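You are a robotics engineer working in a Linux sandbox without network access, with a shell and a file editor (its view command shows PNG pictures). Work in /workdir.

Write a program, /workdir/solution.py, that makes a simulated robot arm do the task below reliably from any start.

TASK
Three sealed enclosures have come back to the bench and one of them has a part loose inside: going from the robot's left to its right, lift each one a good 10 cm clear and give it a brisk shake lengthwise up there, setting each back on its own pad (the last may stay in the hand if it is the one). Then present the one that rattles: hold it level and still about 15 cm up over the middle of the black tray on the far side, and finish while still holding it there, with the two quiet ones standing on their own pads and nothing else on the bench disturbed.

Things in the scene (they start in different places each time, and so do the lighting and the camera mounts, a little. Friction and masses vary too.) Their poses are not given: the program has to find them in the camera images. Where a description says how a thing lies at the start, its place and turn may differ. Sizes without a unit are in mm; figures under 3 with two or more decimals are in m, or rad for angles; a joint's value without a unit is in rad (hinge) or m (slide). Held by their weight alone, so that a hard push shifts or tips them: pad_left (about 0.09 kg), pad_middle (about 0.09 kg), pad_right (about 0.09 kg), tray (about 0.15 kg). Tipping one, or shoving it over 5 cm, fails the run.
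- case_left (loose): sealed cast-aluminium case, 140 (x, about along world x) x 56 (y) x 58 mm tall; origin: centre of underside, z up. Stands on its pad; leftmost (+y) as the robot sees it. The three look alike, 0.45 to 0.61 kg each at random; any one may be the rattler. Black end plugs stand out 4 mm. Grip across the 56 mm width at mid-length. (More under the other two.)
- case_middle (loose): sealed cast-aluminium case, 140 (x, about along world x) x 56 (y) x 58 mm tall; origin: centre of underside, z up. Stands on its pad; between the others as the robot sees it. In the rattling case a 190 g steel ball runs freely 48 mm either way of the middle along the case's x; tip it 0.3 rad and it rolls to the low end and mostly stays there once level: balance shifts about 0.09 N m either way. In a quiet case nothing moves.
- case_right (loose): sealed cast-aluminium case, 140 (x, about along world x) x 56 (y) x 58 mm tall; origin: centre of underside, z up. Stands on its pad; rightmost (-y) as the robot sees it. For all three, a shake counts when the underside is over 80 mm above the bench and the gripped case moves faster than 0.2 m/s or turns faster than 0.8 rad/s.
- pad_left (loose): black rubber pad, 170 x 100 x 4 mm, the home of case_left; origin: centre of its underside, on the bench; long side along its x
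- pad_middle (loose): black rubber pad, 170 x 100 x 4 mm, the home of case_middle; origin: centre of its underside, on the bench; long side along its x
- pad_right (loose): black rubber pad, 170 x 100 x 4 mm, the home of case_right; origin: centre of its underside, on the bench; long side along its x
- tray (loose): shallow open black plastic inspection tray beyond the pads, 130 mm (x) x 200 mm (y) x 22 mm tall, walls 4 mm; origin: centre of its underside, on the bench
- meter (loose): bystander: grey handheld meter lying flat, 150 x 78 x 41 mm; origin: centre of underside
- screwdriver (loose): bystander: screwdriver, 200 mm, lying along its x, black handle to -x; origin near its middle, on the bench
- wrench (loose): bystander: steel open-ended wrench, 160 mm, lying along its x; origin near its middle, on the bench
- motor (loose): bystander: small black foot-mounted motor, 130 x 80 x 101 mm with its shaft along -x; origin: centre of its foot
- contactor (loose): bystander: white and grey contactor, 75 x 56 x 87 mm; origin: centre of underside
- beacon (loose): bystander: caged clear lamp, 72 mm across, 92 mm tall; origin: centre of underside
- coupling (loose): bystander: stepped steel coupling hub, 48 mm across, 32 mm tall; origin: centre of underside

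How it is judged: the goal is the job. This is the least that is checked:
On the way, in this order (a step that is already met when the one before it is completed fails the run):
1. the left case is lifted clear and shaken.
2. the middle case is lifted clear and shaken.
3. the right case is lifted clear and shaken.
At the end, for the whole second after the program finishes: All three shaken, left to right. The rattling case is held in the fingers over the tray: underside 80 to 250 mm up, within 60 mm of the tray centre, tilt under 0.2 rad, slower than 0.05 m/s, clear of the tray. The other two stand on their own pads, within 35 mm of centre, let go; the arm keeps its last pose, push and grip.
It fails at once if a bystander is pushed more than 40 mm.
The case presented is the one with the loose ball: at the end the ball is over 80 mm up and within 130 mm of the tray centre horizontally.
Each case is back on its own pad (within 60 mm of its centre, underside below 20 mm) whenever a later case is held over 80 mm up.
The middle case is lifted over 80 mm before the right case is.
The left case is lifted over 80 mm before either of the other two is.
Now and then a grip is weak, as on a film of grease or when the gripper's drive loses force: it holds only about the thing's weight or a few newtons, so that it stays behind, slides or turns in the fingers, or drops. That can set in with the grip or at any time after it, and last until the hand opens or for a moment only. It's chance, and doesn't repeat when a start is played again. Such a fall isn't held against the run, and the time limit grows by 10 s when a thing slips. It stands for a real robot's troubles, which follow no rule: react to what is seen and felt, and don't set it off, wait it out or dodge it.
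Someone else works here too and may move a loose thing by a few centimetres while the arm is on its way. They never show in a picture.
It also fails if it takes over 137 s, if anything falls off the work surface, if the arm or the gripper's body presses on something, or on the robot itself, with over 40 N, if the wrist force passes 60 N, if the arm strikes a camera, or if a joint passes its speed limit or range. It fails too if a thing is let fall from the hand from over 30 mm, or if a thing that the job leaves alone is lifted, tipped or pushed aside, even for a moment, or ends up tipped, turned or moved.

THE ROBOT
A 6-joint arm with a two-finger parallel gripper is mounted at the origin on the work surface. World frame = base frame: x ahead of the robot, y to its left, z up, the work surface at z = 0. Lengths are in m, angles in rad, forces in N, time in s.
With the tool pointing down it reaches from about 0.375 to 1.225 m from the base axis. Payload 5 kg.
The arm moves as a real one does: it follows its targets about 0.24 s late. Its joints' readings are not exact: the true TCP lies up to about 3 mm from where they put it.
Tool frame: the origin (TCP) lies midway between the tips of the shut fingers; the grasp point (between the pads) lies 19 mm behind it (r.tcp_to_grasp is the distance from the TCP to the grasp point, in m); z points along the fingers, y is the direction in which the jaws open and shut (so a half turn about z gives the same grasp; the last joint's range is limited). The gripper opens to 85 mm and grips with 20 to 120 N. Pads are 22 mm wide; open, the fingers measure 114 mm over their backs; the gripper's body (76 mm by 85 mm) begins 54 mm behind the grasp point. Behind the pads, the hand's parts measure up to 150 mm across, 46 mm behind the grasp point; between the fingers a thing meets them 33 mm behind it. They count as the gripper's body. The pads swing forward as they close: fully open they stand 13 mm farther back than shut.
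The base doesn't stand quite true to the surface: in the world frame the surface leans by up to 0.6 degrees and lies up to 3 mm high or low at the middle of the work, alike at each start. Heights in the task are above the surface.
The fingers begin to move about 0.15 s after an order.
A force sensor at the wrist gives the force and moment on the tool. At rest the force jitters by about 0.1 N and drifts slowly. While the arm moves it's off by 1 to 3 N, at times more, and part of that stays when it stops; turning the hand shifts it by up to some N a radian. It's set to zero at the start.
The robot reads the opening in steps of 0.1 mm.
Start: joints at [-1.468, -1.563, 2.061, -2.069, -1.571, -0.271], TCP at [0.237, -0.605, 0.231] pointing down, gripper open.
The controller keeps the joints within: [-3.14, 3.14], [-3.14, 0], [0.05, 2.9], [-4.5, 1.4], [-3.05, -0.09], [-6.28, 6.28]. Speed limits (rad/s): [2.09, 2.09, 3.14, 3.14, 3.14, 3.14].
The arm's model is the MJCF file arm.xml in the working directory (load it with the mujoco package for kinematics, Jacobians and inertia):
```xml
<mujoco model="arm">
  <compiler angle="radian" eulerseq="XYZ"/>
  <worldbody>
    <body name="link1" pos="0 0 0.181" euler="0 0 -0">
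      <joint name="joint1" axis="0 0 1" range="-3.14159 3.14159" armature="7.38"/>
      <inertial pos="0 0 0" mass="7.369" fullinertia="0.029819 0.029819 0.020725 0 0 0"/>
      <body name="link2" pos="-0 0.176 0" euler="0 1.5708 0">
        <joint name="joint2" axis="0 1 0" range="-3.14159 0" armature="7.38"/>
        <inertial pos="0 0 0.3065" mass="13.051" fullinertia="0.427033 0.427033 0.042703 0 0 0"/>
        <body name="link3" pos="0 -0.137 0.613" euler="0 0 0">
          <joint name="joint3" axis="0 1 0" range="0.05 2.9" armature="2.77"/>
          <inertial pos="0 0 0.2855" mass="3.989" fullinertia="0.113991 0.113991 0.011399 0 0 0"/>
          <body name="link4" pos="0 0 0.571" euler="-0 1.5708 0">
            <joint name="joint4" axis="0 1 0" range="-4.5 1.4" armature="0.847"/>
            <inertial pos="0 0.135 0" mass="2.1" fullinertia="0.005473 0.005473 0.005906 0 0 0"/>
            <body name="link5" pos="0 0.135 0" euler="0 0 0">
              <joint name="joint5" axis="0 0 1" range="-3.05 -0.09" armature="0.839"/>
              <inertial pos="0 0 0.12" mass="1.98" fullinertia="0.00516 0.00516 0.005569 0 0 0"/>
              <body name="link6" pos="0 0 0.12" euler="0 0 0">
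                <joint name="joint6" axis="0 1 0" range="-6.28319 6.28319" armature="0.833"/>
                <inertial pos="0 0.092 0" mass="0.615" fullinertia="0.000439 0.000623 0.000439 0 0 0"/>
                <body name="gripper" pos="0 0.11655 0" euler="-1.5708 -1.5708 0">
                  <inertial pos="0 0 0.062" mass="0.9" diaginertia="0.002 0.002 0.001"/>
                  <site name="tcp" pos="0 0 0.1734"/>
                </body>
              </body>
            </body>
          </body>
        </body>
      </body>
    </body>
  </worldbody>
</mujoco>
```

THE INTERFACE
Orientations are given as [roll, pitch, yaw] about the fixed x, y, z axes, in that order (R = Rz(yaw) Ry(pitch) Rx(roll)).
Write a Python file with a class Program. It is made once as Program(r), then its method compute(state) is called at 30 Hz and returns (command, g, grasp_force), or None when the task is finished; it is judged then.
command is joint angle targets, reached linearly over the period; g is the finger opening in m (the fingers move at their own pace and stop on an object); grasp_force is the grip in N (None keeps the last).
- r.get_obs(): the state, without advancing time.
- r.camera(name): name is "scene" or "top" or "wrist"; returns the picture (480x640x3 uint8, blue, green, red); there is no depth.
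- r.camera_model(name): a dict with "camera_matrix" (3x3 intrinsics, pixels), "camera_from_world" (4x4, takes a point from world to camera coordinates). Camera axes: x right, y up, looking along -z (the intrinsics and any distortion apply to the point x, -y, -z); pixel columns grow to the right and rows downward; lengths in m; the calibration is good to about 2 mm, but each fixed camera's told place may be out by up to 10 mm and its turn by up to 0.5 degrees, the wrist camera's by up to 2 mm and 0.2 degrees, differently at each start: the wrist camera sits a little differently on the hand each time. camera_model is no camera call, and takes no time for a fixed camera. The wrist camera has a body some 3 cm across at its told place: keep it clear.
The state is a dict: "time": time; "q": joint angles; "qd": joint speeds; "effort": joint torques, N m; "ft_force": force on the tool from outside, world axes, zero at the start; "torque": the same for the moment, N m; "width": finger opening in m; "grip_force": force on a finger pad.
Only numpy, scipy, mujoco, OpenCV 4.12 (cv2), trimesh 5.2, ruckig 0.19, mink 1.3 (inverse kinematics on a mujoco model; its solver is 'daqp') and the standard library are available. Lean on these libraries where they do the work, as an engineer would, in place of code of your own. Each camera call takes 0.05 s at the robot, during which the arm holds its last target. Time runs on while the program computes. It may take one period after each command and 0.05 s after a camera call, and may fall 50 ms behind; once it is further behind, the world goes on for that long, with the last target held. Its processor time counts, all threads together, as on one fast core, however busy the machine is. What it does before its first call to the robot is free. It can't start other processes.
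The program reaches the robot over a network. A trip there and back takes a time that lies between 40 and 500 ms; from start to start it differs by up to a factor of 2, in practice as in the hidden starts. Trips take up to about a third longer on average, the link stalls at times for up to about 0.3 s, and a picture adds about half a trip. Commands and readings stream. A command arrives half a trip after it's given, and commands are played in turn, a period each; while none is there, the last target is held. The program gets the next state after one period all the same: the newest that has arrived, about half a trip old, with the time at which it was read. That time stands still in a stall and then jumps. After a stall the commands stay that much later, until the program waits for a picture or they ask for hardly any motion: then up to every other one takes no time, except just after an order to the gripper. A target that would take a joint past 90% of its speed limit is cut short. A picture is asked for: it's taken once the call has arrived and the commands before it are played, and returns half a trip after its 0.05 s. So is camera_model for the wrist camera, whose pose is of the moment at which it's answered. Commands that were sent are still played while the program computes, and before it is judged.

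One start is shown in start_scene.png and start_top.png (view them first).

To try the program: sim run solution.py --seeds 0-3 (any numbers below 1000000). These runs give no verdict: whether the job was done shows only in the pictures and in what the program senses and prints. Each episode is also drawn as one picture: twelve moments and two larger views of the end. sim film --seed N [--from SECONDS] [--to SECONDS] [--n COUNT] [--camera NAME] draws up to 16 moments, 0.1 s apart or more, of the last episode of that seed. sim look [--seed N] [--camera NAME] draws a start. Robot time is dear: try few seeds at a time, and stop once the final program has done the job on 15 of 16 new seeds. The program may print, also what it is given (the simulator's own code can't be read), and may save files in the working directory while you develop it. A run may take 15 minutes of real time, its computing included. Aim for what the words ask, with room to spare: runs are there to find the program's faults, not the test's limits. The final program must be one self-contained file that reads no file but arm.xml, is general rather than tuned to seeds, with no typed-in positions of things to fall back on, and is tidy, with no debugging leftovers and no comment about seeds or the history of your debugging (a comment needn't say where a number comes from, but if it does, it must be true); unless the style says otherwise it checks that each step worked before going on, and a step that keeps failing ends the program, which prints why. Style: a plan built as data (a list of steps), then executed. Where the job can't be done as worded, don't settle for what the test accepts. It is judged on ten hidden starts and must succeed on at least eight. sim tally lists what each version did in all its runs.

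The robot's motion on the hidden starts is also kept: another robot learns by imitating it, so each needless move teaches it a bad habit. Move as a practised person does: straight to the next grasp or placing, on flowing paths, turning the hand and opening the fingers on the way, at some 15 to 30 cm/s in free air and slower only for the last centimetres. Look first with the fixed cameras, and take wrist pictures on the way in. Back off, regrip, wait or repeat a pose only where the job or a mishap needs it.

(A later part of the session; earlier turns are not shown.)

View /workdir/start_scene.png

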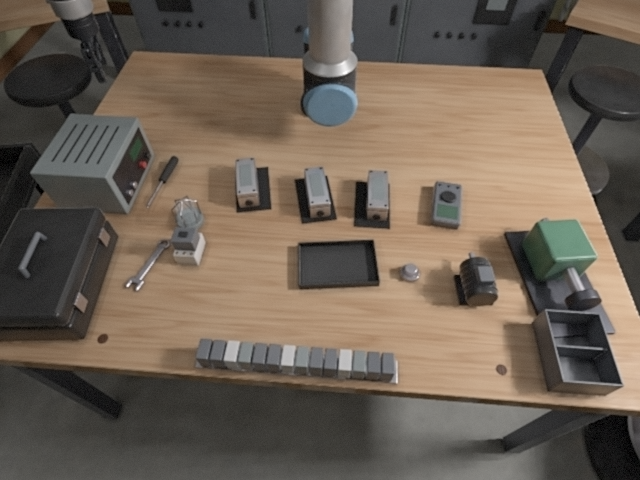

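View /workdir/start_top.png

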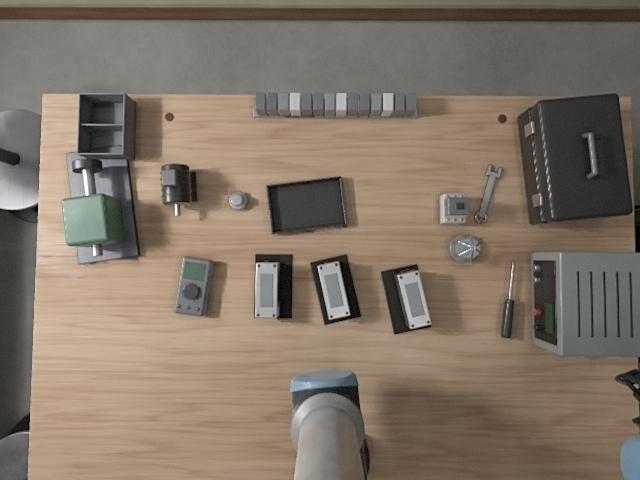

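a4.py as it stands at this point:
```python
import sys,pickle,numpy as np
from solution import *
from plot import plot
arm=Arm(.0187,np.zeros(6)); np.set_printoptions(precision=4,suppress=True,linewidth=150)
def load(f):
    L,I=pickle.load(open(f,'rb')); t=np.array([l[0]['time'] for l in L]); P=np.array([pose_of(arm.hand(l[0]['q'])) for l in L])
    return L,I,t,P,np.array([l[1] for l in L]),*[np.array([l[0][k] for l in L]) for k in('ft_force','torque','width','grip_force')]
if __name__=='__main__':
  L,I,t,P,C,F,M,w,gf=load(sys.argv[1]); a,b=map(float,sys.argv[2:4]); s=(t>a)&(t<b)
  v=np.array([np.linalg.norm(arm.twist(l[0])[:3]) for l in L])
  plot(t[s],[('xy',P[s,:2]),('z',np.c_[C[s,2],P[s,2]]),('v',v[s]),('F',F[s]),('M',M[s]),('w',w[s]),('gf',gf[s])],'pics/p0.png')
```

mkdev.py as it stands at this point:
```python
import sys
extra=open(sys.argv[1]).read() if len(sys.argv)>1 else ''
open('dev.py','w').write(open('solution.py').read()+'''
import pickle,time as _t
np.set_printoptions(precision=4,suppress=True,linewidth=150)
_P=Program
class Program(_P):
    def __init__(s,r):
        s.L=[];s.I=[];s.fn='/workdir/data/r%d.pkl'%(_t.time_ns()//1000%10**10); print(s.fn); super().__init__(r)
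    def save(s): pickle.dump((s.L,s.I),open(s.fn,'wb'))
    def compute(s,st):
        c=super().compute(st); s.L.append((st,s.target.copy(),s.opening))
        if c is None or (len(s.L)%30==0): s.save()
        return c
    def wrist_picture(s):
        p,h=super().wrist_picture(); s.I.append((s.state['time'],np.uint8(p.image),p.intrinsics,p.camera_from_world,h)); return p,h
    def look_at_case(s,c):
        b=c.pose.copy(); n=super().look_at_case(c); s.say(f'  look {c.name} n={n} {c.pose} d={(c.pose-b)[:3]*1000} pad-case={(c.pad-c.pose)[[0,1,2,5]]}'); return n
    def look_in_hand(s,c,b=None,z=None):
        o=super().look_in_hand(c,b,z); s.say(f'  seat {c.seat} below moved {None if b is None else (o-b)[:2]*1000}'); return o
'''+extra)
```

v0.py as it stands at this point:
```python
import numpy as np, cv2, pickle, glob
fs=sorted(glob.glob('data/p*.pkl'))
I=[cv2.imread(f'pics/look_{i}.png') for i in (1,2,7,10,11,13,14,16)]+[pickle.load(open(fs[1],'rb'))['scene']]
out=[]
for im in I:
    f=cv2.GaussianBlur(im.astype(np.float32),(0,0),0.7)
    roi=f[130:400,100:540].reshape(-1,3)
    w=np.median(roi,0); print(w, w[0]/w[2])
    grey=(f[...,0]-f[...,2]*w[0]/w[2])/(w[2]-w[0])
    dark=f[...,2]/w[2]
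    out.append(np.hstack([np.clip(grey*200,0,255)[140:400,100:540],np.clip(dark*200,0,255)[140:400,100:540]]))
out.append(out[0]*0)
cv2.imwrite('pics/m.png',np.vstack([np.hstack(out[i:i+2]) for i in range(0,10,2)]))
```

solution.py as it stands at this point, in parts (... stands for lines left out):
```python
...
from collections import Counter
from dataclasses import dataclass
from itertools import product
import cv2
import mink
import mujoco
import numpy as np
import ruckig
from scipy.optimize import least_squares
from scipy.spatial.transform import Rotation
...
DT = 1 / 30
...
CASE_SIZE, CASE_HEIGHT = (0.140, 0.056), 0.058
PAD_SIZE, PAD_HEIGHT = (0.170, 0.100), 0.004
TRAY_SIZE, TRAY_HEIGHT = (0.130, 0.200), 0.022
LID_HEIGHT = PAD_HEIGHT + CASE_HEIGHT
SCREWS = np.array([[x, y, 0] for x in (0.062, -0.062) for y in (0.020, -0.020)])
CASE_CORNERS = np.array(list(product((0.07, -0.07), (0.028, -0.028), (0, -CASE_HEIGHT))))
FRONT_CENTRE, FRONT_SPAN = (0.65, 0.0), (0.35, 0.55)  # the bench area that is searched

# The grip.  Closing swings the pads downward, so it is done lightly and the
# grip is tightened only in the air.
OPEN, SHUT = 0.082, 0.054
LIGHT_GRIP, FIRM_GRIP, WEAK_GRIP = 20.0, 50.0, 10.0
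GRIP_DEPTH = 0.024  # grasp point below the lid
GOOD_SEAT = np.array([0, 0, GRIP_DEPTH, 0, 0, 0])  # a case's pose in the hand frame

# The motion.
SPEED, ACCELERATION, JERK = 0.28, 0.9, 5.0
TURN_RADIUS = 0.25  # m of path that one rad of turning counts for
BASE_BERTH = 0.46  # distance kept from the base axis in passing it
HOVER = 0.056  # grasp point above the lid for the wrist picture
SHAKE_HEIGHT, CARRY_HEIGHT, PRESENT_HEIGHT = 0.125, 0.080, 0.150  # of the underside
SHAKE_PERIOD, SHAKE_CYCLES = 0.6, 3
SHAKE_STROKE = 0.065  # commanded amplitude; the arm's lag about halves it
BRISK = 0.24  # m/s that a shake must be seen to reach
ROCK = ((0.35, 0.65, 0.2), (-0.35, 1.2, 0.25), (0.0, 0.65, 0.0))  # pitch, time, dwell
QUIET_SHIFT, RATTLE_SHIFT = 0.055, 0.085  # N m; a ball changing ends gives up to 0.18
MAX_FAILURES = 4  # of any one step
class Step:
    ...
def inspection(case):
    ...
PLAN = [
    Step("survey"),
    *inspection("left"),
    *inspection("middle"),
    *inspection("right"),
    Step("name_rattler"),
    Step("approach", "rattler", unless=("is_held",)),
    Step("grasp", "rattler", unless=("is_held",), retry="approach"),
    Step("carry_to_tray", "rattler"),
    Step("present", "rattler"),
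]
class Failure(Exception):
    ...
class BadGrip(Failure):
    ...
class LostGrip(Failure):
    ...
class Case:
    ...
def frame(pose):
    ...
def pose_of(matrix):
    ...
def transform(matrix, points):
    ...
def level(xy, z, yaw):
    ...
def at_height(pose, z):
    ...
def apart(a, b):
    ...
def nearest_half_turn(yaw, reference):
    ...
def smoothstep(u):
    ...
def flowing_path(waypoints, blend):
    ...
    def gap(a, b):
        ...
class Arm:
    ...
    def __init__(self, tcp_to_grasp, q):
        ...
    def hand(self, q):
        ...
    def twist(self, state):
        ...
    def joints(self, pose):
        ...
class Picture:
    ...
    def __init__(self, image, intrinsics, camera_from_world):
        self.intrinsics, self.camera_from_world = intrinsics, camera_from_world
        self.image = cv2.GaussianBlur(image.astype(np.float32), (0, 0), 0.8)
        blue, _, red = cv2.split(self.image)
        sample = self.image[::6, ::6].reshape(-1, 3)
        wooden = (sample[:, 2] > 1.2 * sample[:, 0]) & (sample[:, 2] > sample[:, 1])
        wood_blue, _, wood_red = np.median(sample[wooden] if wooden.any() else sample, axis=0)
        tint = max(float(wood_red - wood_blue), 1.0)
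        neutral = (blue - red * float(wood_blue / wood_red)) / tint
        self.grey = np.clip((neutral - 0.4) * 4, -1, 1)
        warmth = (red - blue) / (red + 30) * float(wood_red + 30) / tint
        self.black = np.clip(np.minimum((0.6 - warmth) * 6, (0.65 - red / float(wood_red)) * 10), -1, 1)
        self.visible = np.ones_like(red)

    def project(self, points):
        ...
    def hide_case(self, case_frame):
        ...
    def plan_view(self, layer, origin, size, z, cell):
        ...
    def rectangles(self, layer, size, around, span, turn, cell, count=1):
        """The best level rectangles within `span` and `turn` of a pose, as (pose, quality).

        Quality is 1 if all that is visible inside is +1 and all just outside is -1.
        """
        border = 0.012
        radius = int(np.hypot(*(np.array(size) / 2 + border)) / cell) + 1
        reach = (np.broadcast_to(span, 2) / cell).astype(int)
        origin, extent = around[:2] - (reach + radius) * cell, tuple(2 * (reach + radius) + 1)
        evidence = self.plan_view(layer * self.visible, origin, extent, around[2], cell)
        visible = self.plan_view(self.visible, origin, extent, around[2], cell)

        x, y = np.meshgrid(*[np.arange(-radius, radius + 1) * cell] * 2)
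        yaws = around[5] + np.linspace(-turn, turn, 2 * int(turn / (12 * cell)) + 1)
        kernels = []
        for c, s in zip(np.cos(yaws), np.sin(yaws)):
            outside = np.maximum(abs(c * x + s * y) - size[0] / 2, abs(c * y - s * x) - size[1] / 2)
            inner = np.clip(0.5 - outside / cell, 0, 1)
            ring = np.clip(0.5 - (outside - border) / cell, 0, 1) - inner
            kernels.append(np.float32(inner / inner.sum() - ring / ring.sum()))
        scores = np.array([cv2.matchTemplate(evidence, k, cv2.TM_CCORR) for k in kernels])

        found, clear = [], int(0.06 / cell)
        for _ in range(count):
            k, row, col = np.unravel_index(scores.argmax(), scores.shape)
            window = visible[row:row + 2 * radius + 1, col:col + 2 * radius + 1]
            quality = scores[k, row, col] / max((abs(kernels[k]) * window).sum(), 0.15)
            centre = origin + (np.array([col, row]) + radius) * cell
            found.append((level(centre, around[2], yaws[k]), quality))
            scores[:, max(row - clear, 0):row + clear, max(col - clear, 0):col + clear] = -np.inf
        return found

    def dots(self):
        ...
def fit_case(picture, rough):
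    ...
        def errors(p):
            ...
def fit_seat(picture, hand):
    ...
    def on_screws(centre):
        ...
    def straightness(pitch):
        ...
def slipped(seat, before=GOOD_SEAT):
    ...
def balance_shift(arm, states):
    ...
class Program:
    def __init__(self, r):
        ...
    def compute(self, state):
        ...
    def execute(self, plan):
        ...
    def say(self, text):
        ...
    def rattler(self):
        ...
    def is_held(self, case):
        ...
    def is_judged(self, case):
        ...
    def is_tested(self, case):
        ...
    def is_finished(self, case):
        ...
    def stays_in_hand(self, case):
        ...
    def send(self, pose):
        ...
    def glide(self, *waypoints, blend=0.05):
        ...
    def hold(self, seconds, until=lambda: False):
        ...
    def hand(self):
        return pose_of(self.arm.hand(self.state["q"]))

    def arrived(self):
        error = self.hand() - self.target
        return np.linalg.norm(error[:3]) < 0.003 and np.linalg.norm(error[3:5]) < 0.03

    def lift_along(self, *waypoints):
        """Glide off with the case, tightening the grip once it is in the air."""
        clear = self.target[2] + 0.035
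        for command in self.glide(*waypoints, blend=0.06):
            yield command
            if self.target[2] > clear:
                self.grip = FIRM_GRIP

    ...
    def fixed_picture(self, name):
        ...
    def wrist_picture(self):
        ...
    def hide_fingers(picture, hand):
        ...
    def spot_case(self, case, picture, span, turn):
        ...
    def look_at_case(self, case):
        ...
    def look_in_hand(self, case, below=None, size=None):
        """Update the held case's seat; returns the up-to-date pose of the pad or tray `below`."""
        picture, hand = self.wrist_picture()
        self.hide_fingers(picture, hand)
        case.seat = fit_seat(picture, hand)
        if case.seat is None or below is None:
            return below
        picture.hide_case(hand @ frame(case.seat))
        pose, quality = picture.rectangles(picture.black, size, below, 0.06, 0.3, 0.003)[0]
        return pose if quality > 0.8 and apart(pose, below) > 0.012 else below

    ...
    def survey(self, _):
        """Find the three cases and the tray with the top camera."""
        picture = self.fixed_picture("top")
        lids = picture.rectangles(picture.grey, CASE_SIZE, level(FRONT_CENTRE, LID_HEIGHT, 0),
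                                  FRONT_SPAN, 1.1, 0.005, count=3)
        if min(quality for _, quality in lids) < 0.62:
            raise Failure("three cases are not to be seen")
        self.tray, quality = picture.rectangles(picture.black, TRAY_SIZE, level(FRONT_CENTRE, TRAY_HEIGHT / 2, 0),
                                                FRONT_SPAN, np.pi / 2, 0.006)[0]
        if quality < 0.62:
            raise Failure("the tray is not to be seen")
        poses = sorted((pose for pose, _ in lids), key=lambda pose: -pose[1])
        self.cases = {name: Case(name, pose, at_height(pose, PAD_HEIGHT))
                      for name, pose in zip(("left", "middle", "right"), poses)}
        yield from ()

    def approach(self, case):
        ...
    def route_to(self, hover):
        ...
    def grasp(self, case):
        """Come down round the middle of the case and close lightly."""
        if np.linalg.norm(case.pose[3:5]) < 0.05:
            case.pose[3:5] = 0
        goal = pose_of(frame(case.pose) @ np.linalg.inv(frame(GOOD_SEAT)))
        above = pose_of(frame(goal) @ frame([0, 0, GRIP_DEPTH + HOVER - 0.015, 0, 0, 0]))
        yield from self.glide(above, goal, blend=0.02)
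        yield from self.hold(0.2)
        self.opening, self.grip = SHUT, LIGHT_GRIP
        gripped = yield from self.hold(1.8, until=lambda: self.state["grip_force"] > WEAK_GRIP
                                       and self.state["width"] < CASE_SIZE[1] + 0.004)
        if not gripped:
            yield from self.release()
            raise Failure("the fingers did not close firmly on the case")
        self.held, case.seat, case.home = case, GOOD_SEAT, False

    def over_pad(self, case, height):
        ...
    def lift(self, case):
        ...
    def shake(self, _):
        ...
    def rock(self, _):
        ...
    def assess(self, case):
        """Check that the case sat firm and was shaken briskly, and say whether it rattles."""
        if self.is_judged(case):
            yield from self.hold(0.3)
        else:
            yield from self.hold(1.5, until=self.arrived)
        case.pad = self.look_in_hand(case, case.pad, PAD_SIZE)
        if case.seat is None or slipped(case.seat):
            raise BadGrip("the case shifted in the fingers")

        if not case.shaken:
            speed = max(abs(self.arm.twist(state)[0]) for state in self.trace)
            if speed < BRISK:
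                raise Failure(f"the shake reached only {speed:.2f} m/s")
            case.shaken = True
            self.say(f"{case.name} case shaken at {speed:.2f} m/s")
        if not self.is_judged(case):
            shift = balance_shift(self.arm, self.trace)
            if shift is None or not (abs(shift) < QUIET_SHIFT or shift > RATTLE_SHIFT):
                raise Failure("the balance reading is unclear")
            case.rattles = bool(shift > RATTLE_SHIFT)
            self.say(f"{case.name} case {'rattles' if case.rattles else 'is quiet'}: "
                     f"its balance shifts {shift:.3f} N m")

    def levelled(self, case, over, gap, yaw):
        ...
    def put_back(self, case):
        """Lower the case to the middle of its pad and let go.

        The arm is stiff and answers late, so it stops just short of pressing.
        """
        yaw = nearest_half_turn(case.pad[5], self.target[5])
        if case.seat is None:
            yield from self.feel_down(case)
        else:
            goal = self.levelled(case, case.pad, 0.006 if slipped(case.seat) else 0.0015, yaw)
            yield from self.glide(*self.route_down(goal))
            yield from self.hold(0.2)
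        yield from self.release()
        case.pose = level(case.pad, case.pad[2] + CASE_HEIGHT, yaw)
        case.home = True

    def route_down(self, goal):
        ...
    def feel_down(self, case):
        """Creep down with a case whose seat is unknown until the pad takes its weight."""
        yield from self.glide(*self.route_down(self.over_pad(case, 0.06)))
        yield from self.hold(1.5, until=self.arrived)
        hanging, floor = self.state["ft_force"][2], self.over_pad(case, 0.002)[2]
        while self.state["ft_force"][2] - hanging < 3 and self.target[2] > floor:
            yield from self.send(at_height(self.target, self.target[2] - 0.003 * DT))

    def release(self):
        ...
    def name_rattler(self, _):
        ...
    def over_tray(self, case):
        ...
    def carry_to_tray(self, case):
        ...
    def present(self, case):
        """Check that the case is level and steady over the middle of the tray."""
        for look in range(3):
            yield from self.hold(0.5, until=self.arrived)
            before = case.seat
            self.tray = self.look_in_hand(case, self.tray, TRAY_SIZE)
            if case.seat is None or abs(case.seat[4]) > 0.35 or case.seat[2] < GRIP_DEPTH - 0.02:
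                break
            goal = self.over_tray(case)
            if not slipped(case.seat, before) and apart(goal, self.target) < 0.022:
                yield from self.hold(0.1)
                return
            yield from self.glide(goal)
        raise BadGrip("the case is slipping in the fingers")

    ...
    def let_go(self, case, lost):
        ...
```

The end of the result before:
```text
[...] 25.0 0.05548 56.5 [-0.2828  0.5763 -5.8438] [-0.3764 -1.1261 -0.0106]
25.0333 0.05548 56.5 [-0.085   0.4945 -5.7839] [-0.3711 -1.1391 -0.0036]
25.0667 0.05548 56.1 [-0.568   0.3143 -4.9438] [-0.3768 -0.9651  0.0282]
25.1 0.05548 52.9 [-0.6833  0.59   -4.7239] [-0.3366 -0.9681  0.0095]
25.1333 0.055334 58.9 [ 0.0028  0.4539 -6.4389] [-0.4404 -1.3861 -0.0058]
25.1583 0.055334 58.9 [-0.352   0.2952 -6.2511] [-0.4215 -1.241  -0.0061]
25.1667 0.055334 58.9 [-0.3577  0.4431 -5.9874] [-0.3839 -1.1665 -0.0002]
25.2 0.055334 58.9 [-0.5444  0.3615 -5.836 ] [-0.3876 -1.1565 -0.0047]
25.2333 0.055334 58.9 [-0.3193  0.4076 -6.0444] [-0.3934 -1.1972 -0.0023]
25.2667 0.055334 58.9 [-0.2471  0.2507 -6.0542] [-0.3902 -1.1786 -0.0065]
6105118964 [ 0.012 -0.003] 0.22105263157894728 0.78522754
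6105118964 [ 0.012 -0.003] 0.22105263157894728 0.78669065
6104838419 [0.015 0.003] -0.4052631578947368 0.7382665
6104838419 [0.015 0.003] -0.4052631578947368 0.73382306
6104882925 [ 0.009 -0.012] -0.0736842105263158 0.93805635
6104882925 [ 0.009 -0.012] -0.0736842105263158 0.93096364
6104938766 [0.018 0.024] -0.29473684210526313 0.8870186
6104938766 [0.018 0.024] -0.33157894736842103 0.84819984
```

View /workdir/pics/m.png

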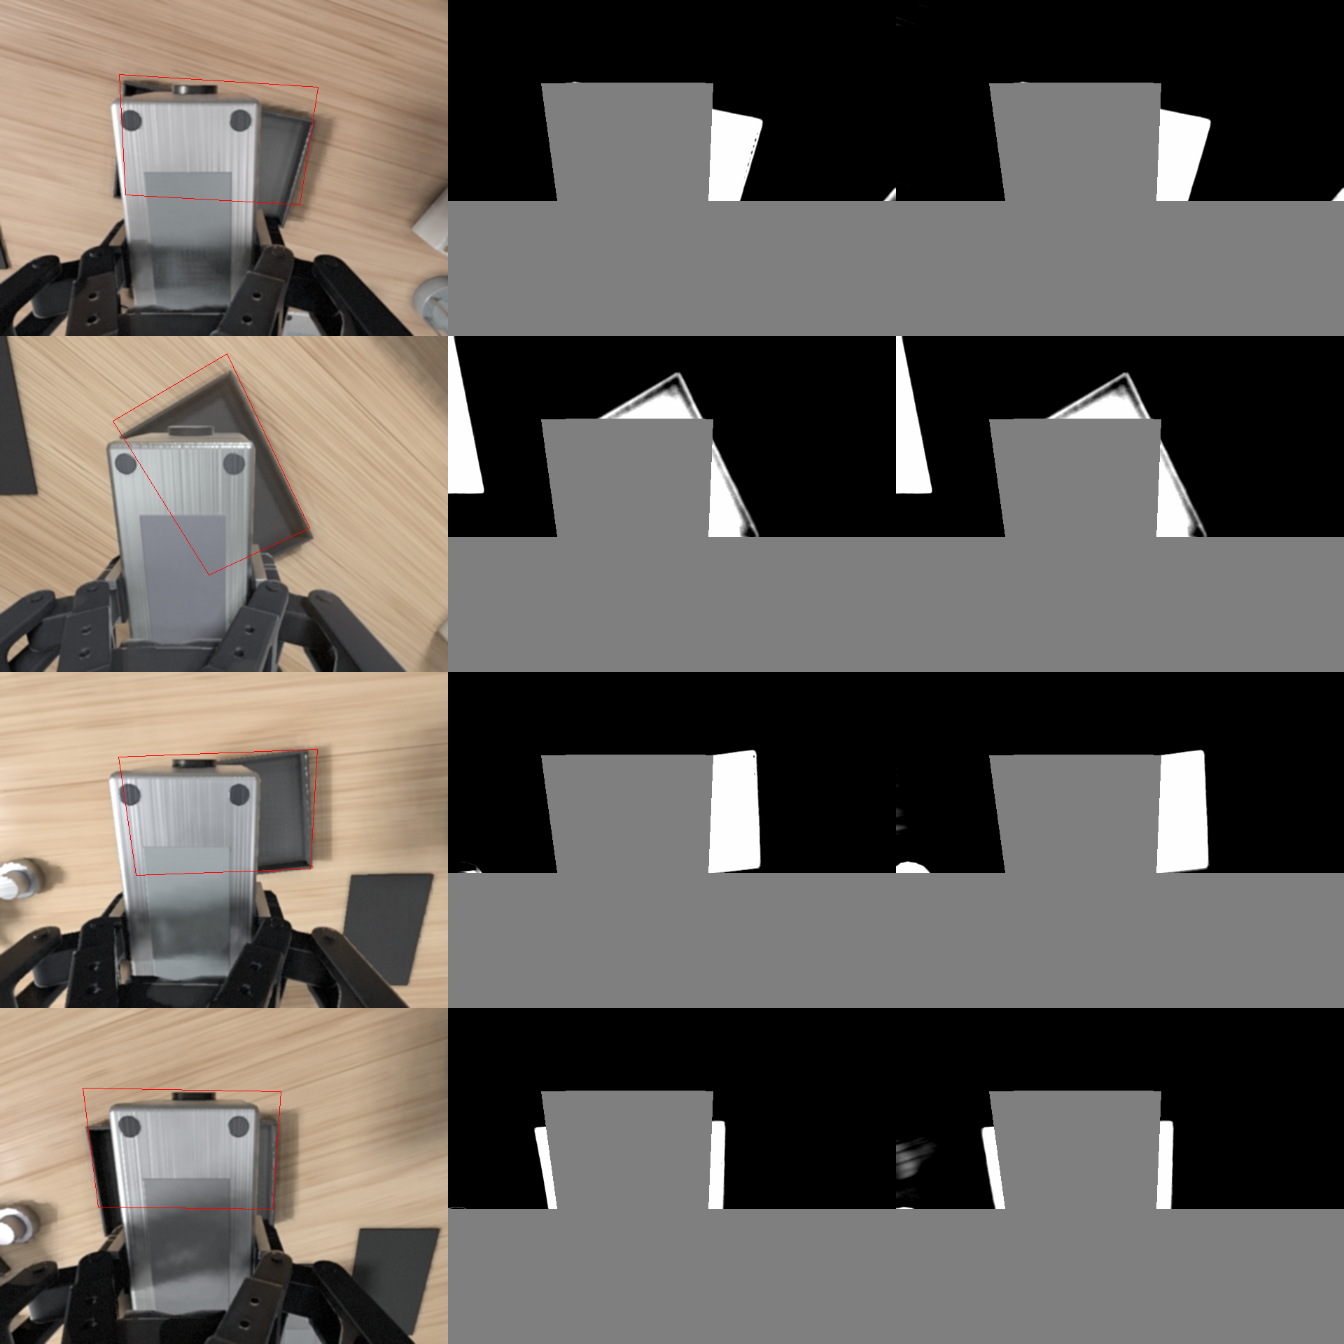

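```bash
cd /workdir; cat > ed.py <<'E'
class Ed:
    def __init__(s): s.s=open('solution.py').read()
    def __call__(s,a,b):
        assert a in s.s,a
        s.s=s.s.replace(a,b)
    def save(s): open('solution.py','w').write(s.s)
E
python - <<'E'
from ed import Ed
rep=Ed()
rep('''        scores = np.array([cv2.matchTemplate(evidence, k, cv2.TM_CCORR) for k in kernels])
''','''        scores = np.array([cv2.matchTemplate(evidence, k, cv2.TM_CCORR) for k in kernels])
        ranks = scores.copy()
        if not self.visible.all():  # a pose earns nothing by having more of its border in view
            ranks += [cv2.matchTemplate(visible, np.minimum(k, 0), cv2.TM_CCORR) for k in kernels]
''')
rep("np.unravel_index(scores.argmax(), scores.shape)","np.unravel_index(ranks.argmax(), ranks.shape)")
rep("            scores[:, max(row","            ranks[:, max(row")
rep("(0.6 - warmth) * 6","(0.68 - warmth) * 6")
rep.save()
E
python - <<'E'
from a4 import *
out=[]
for f in('6105118964','6104838419','6104882925','6104938766'):
  L,I,*_=load(f'data/r{f}.pkl'); row=[]
  for j,size,z in((0,PAD_SIZE,.006),(1,PAD_SIZE,.006),(3,PAD_SIZE,.006),(-1,TRAY_SIZE,.022)):
    _,im,K,T,h=I[j]; p=Picture(im,K,T); Program.hide_fingers(p,h); hp=pose_of(h)
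    p.hide_case(h@frame(GOOD_SEAT) if j else frame(fit_case(p,p.rectangles(p.grey,CASE_SIZE,at_height(hp,.062),.07,.6,.004)[0][0])[0]))
    o,q=p.rectangles(p.black,size,level(hp,z,0 if j<0 else hp[5]),.06,.7 if j<0 else .3,.003)[0]; print(f,j,(o-hp)[[0,1,5]],q)
    c=p.project(transform(frame(o),np.array([[1,1,0],[1,-1,0],[-1,-1,0],[-1,1,0]])*[*size,0]/2)); im=im.copy(); cv2.polylines(im,[np.int32(c)],True,(0,0,255),2)
    row.append(im)
  out.append(np.hstack(row))
cv2.imwrite('pics/m.png',cv2.resize(np.vstack(out),None,fx=.6,fy=.6))
E
python t1.py | tail -15
```

View /workdir/pics/m.png

```text
6105118964 0 [-0.015 -0.018  0.   ] 0.9657008
6105118964 1 [ 0.    -0.003  0.   ] 0.9847365
6105118964 3 [ 0.006   0.003  -0.0375] 0.95783633
6105118964 -1 [-0.003  -0.003  -0.2087] 0.9710344
6104838419 0 [ 0.009 -0.006  0.   ] 0.948384
6104838419 1 [0. 0. 0.] 0.98332727
6104838419 3 [0.003 0.    0.   ] 0.97094846
6104838419 -1 [ 0.009  -0.009  -1.0854] 0.9272361
6104882925 0 [-0.012 -0.006  0.075] 0.9647292
6104882925 1 [ 0.     -0.003   0.0375] 0.9889265
6104882925 3 [0. 0. 0.] 0.9933957
6104882925 -1 [ 0.     -0.009   0.1479] 0.9896839
6104938766 0 [0.006 0.006 0.075] 0.98638964
6104938766 1 [ 0.      0.     -0.0375] 0.9648278
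6104938766 3 [ 0. -0.  0.] 0.9911492
6104938766 -1 [-0.012   0.033   0.0219] 0.9394267
1 [0.8855 0.8832 0.8492 0.5137] [0.31 0.48] [0.9186 0.4833] [ 0.626   0.06    0.011   0.      0.     -0.3738] [0.65 0.12]
2 [0.8795 0.8546 0.8346 0.5472] [0.495 0.445] [0.9019 0.4976] [0.704 0.06  0.011 0.    0.    0.   ] [0.704 0.12 ]
3 [0.8761 0.8606 0.8097 0.5146] [0.505 0.42 ] [0.9128 0.5209] [ 0.68   0.024  0.011  0.     0.    -0.299] [0.656 0.546]
5 [0.8663 0.848  0.8272 0.5724] [0.445 0.355] [0.9312 0.4739] [0.704 0.036 0.011 0.    0.    0.   ] [0.704 0.096]
6 [0.8676 0.8589 0.7984 0.517 ] [0.425 0.415] [0.8697 0.4162] [0.71   0.138  0.011  0.     0.     0.4486] [0.71  0.198]
7 [0.8932 0.8653 0.8142 0.5557] [0.435 0.45 ] [0.9151 0.4738] [0.692  0.042  0.011  0.     0.     0.2243] [0.68  0.102]
8 [0.8216 0.7943 0.7592 0.5426] [0.445 0.36 ] [0.8751 0.469 ] [ 0.674  -0.132   0.011   0.      0.     -0.2243] [ 0.686 -0.072]
9 [0.8617 0.8402 0.7893 0.5523] [0.48 0.42] [0.9028 0.4582] [ 0.62   -0.048   0.011   0.      0.     -0.2243] [0.632 0.012]
10 [0.9234 0.8827 0.8778 0.5363] [0.45  0.415] [0.9227 0.4998] [ 0.65   -0.048   0.011   0.      0.      0.2243] [0.638 0.012]
11 [0.9207 0.8953 0.8541 0.5311] [0.485 0.38 ] [0.9219 0.4792] [ 0.716  -0.096   0.011   0.      0.     -0.0748] [ 0.722 -0.036]
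12 [0.895  0.8866 0.8808 0.5273] [0.465 0.42 ] [0.9119 0.4599] [ 0.662  -0.024   0.011   0.      0.      0.3738] [0.602 0.546]
13 [0.8243 0.7989 0.7852 0.5299] [0.5   0.385] [0.8642 0.4901] [0.692  0.198  0.011  0.     0.     0.5233] [ 0.38  -0.498]
14 [0.885  0.8821 0.8706 0.5084] [0.45  0.405] [0.9235 0.4687] [ 0.692 -0.102  0.011  0.     0.     0.299] [ 0.674 -0.042]
15 [0.8618 0.8509 0.8472 0.5627] [0.515 0.465] [0.8746 0.4849] [ 0.71   0.048  0.011  0.     0.    -0.299] [0.728 0.108]
16 [0.9203 0.9113 0.8506 0.5244] [0.45  0.355] [0.9251 0.4638] [ 0.638  -0.096   0.011   0.      0.     -0.2243] [ 0.656 -0.036]
```

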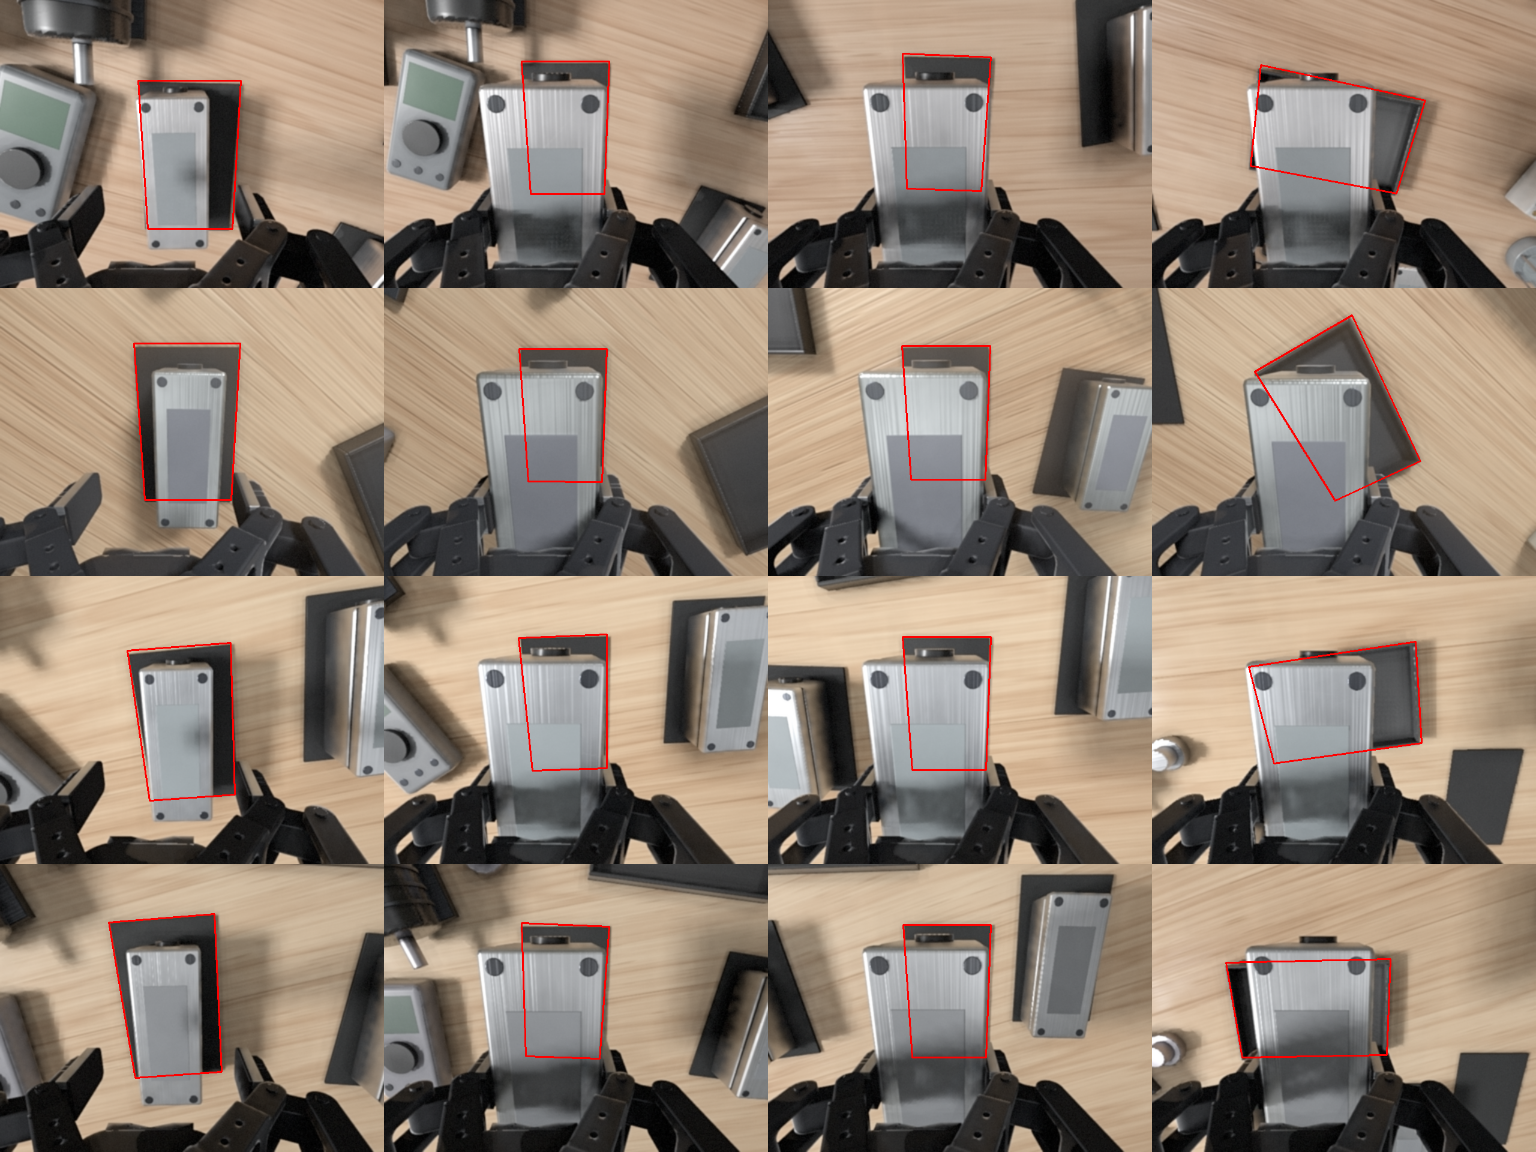

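```bash
cd /workdir; python - <<'E'
from ed import Ed
rep=Ed()
rep('''        self.opening, self.grip = SHUT, LIGHT_GRIP
        gripped = yield from self.hold(1.8, until=lambda: self.state["grip_force"] > WEAK_GRIP
                                       and self.state["width"] < CASE_SIZE[1] + 0.004)
        if not gripped:
''','''        self.opening, self.grip = SHUT, LIGHT_GRIP
        while self.target[2] < goal[2] + 0.004 and not self.gripping():
            yield from self.send(at_height(self.target, self.target[2] + EASE_UP * DT))
        if not (yield from self.hold(1.2, until=self.gripping)):
''')
rep('''    def lift_along(''','''    def gripping(self):
        return self.state["grip_force"] > WEAK_GRIP and self.state["width"] < CASE_SIZE[1] + 0.004

    def lift_along(''')
rep('''# The grip.  Closing swings the pads downward, so it is done lightly and the
# grip is tightened only in the air.
''','''# The grip.  Closing swings the pads downward, so it is done lightly with the
# hand easing up, and the grip is tightened only in the air.
EASE_UP = 0.006  # m/s
''')
rep("0.006 if slipped(case.seat) else 0.0015","0.006 if slipped(case.seat) else 0.0025")
rep('''            yield from self.glide(*self.route_down(goal))
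            yield from self.hold(0.2)
''','''            steady = self.r.get_obs()["grip_force"]
            for command in self.glide(*self.route_down(goal)):
                yield command
                if abs(self.state["grip_force"] - steady) > 2 and not self.letting_go:
                    raise BadGrip("the case stirred in the fingers")
            yield from self.hold(0.15)
''')
rep('''            yield from self.hold(1.5, until=self.arrived)
        case.pad =''','''            yield from self.hold(1.5, until=lambda: -0.08 < self.hand()[4] and self.rocked_back())
        case.pad =''')
rep('''-0.08 < self.hand()[4] and self.rocked_back())''','''XX)''')
rep("until=lambda: XX)","until=lambda: abs(self.hand()[4]) < 0.08)")
rep('''        self.tray, quality = picture''','''        tray, quality = picture''')
rep('''level(FRONT_CENTRE, TRAY_HEIGHT / 2, 0),
                                                FRONT''','''level(FRONT_CENTRE, TRAY_HEIGHT / 2, 0),
                                           FRONT''')
rep('''        poses = sorted(''','''        self.tray = at_height(tray, TRAY_HEIGHT)
        poses = sorted(''')
rep("below, 0.06, 0.3, 0.003)","below, 0.06, 0.4, 0.003)")
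rep("self.target) < 0.022","self.target) < 0.02")
rep.save()
E
python mkdev.py; sim run dev.py --seeds 4-9 | grep -v "shaken at\|drawn"
```

```text
seed 4: ran (43.99 s, 0.57 s of it while the program computed)
  peaks (forces smoothed over 0.04 s; joint_speed as a share of its limit): {'wrist_N': 9.23, 'joint_speed': 0.37}
  printed:
    /workdir/data/r6313957655.pkl
       4.8 s    look left n=4 [ 0.4777  0.1904  0.0623 -0.0016  0.0045  0.2744] d=[2.7201 0.3977 0.2865] pad-case=[ 0.0073  0.0016 -0.058  -0.03  ]
      13.4 s    seat [-0.0003  0.      0.0216  0.     -0.02    0.    ] below moved [0. 0.]
      13.4 s  left case is quiet: its balance shifts -0.024 N m
      17.7 s    look middle n=4 [ 0.4702  0.0106  0.0627  0.0021  0.0031 -0.2254] d=[ 5.1848 -4.4328  0.7279] pad-case=[ 0.0048 -0.0016 -0.058  -0.0191]
      26.4 s    seat [ 0.0003  0.      0.0216  0.     -0.01    0.    ] below moved [0. 0.]
      26.4 s  middle case is quiet: its balance shifts -0.026 N m
      30.5 s    look right n=4 [ 0.562  -0.1665  0.0631  0.0016  0.0009 -0.019 ] d=[ 6.968  -1.4505  1.1086] pad-case=[ 0.011   0.0035 -0.058   0.069 ]
      39.1 s    seat [-0.0001  0.      0.0226  0.      0.      0.    ] below moved [0. 0.]
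      39.1 s  right case rattles: its balance shifts 0.157 N m
      39.1 s  the rattler is the right case
      41.6 s    seat [-0.0001  0.      0.0212  0.     -0.02    0.    ] below moved [0. 0.]
      42.4 s  done: presenting the right case
seed 5: ran (51.89 s, 0.82 s of it while the program computed)
  peaks (forces smoothed over 0.04 s; joint_speed as a share of its limit): {'wrist_N': 10.3, 'joint_speed': 0.36}
  printed:
    /workdir/data/r6313949286.pkl
       5.3 s    look left n=4 [ 0.4246  0.2148  0.063  -0.0023 -0.0029  0.2373] d=[-0.4319 -0.2294  1.0342] pad-case=[ 0.0104  0.0062 -0.058   0.0821]
      14.4 s    seat [-0.0003  0.      0.0206  0.      0.      0.    ] below moved [0. 0.]
      14.4 s  left case is quiet: its balance shifts -0.023 N m
      18.7 s    look middle n=4 [ 0.4608  0.0408  0.0633  0.0008 -0.0024  0.3381] d=[0.7577 0.7576 1.2963] pad-case=[ 0.0052 -0.0108 -0.058  -0.0576]
      27.8 s    seat [0.0003 0.     0.0231 0.     0.     0.    ] below moved [0. 0.]
      27.8 s  middle case rattles: its balance shifts 0.147 N m
      32.2 s    look right n=4 [ 0.5791 -0.1666  0.0638 -0.0023 -0.0014  0.1245] d=[ 4.1499 -1.5725  1.7948] pad-case=[-0.0021  0.0056 -0.058   0.0728]
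      37.9 s    seat [-0.0001  0.      0.0224  0.     -0.01    0.    ] below moved [0. 0.]
      40.5 s  the rattler is the middle case
      42.4 s    look middle n=4 [ 0.4654  0.03    0.0633  0.0016 -0.0029  0.2809] d=[-0.5666 -0.0193  0.0161] pad-case=[ 0.0006  0.002  -0.058  -0.0003]
      47.4 s    seat [-0.0014  0.      0.0183  0.     -0.1     0.    ] below moved [0. 0.]
      49.3 s    seat [-0.0015  0.      0.019   0.     -0.09    0.    ] below moved [0. 0.]
      50.2 s  done: presenting the middle case
seed 6: ran (49.98 s, 0.68 s of it while the program computed)
  peaks (forces smoothed over 0.04 s; joint_speed as a share of its limit): {'wrist_N': 18.19, 'joint_speed': 0.37}
  printed:
    /workdir/data/r6313945676.pkl
       4.9 s    look left n=4 [ 0.4911  0.1465  0.0659 -0.0019 -0.0021  0.0438] d=[6.0592 6.5101 3.9414] pad-case=[-0.0121 -0.0045 -0.058   0.0423]
      13.9 s    seat [-0.      0.      0.0218  0.     -0.01    0.    ] below moved [0. 0.]
      13.9 s  left case is quiet: its balance shifts -0.029 N m
      18.4 s    look middle n=4 [ 0.5029 -0.0546  0.0659  0.0027 -0.0015  0.3555] d=[2.8941 0.399  3.8901] pad-case=[ 0.0151 -0.0084 -0.058  -0.0388]
      27.5 s    seat [ 0.0007  0.      0.022   0.     -0.01    0.    ] below moved [0. 0.]
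      27.5 s  middle case rattles: its balance shifts 0.152 N m
      32.1 s    look right n=4 [ 0.5072 -0.2646  0.0658  0.0018  0.0004  0.0981] d=[2.1639 0.3789 3.8295] pad-case=[-0.0042  0.0096 -0.058  -0.0009]
      37.9 s    seat [ 0.0003  0.      0.0214  0.     -0.02    0.    ] below moved [0. 0.]
      40.4 s  the rattler is the middle case
      42.3 s    look middle n=4 [ 0.5177 -0.0652  0.066   0.0035 -0.0004  0.286 ] d=[-0.3267 -2.2199  0.0933] pad-case=[ 0.0003  0.0062 -0.0581  0.0307]
      47.2 s    seat [-0.0002  0.      0.0229  0.      0.01    0.    ] below moved [0. 0.]
      48.2 s  done: presenting the middle case
seed 7: ran (53.58 s, 0.92 s of it while the program computed)
  peaks (forces smoothed over 0.04 s; joint_speed as a share of its limit): {'wrist_N': 9.42, 'joint_speed': 0.38}
  printed:
    /workdir/data/r6314057968.pkl
       4.9 s    look left n=4 [ 0.4896  0.1678  0.0647 -0.0003  0.0028 -0.2589] d=[-0.4161  7.8234  2.6698] pad-case=[ 0.0024 -0.0118 -0.058  -0.0355]
      13.8 s    seat [0.0004 0.     0.0196 0.     0.01   0.    ] below moved [0. 0.]
      13.8 s  left case is quiet: its balance shifts -0.016 N m
      18.1 s    look middle n=4 [ 0.4599 -0.0584  0.0647 -0.0003  0.0035 -0.2755] d=[-0.0991  1.5621  2.6509] pad-case=[ 0.0061  0.0004 -0.058  -0.019 ]
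      26.9 s    seat [0.0003 0.     0.0226 0.     0.     0.    ] below moved [0. 0.]
      26.9 s  middle case rattles: its balance shifts 0.155 N m
      31.2 s    look right n=4 [ 0.4427 -0.2454  0.0645  0.001   0.0025 -0.0008] d=[-2.3022 -0.4216  2.517 ] pad-case=[ 0.0063  0.0084 -0.058   0.0758]
      34.6 s  lift right failed: the grip went weak
      34.6 s    seat None below moved None
      35.3 s  setting the right case down failed: the case left the fingers
      36.0 s    look right n=4 [ 0.4423 -0.2452  0.0646  0.0053  0.0027  0.0023] d=[-6.1185 -6.5701  0.1181] pad-case=[ 0.0067  0.0102 -0.0581  0.0727]
      41.9 s    seat [ 0.0005  0.      0.0213  0.     -0.02    0.    ] below moved [0. 0.]
      44.4 s  the rattler is the middle case
      46.2 s    look middle n=4 [ 0.4657 -0.0563  0.0647  0.0007  0.0024 -0.2743] d=[-0.2537  1.6739  0.0733] pad-case=[ 0.0023 -0.0017 -0.0581 -0.0202]
      51.0 s    seat [ 0.0005  0.      0.0209  0.     -0.02    0.    ] below moved [0. 0.]
      51.9 s  done: presenting the middle case
seed 8: ran (64.2 s, 0.93 s of it while the program computed)
  peaks (forces smoothed over 0.04 s; joint_speed as a share of its limit): {'wrist_N': 10.78, 'joint_speed': 0.39}; upsets: ['tray was moved 16 mm at 59.4 s']
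  printed:
    /workdir/data/r6370026302.pkl
       5.1 s    look left n=4 [0.4546 0.1713 0.064  0.0016 0.0011 0.2795] d=[-0.4408  6.3361  2.0232] pad-case=[-0.0096 -0.0003 -0.058   0.026 ]
      13.9 s    seat [-0.0008  0.      0.023   0.      0.      0.    ] below moved [0. 0.]
      13.9 s  left case rattles: its balance shifts 0.149 N m
      18.9 s    look middle n=4 [ 0.4062 -0.1231  0.0643 -0.0015  0.0021 -0.467 ] d=[-3.8198  1.8893  2.2898] pad-case=[ 0.0098  0.0041 -0.058   0.0142]
      24.6 s    seat [-0.0001  0.      0.0222  0.      0.      0.    ] below moved [0. 0.]
      29.0 s    look right n=4 [ 0.3732 -0.3128  0.0642  0.0034  0.0009 -0.2903] d=[-1.7769  2.2451  2.1775] pad-case=[-0.0082  0.0118 -0.058   0.0347]
      34.7 s    seat [ 0.      0.      0.0099  0.     -0.01    0.    ] below moved [0. 0.]
      34.7 s  assess right failed: the case shifted in the fingers
      34.7 s    seat [ 0.      0.      0.0099  0.     -0.01    0.    ] below moved None
      38.9 s    look right n=4 [ 0.3638 -0.3018  0.0648  0.0031 -0.0004 -0.2351] d=[-1.239  -0.8358  0.6518] pad-case=[ 0.0032  0.0008 -0.0587 -0.0205]
      42.5 s  shake right failed: the case left the fingers
      43.3 s    look right n=4 [ 0.3627 -0.3014  0.0647  0.0031 -0.0004 -0.2349] d=[-1.5697  0.9383  0.4953] pad-case=[ 0.0023  0.0004 -0.0585 -0.0207]
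      49.3 s    seat [ 0.0011  0.      0.0217  0.     -0.01    0.    ] below moved [0. 0.]
      51.8 s  the rattler is the left case
      54.7 s    look left n=4 [ 0.4442  0.1731  0.0646 -0.001   0.0017  0.3227] d=[-0.8496  2.0918  0.5628] pad-case=[ 0.0008 -0.0021 -0.0586 -0.0421]
      59.8 s    seat [-0.0005  0.      0.0218  0.     -0.01    0.    ] below moved [ 9. 24.]
      61.6 s    seat [-0.0005  0.      0.0218  0.     -0.01    0.    ] below moved [0. 0.]
      62.4 s  done: presenting the left case
seed 9: ran (43.99 s, 0.7 s of it while the program computed)
  peaks (forces smoothed over 0.04 s; joint_speed as a share of its limit): {'wrist_N': 11.42, 'joint_speed': 0.38}; upsets: ['tray was moved 22 mm at 39.6 s']
  printed:
    /workdir/data/r6380680426.pkl
       4.9 s    look left n=4 [ 0.4705  0.2051  0.0646  0.003  -0.0003  0.3336] d=[-14.5143  -4.8529   2.6255] pad-case=[-0.0015 -0.0111 -0.058  -0.0669]
      13.3 s    seat [-0.0003  0.      0.0218  0.     -0.02    0.    ] below moved [0. 0.]
      13.3 s  left case is quiet: its balance shifts -0.022 N m
      17.3 s    look middle n=4 [ 0.4306  0.0109  0.0646  0.0049 -0.0013 -0.0126] d=[-9.4354 -4.0835  2.5613] pad-case=[ 0.0114 -0.0099 -0.058  -0.0374]
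      25.6 s    seat [0.0001 0.     0.0228 0.     0.     0.    ] below moved [0. 0.]
      25.6 s  middle case is quiet: its balance shifts -0.023 N m
      29.6 s    look right n=4 [ 0.4758 -0.1722  0.0648  0.006  -0.0066  0.3277] d=[-9.2303 -7.2029  2.8447] pad-case=[ 0.0072 -0.0068 -0.058  -0.0721]
      38.0 s    seat [ 0.      0.      0.0226  0.     -0.01    0.    ] below moved [0. 0.]
      38.0 s  right case rattles: its balance shifts 0.140 N m
      38.0 s  the rattler is the right case
      40.3 s    seat [ 0.      0.      0.0217  0.     -0.02    0.    ] below moved [-27.  -9.]
      41.9 s    seat [0.     0.     0.0248 0.     0.03   0.    ] below moved [0. 0.]
      42.5 s  done: presenting the right case
6 run
```

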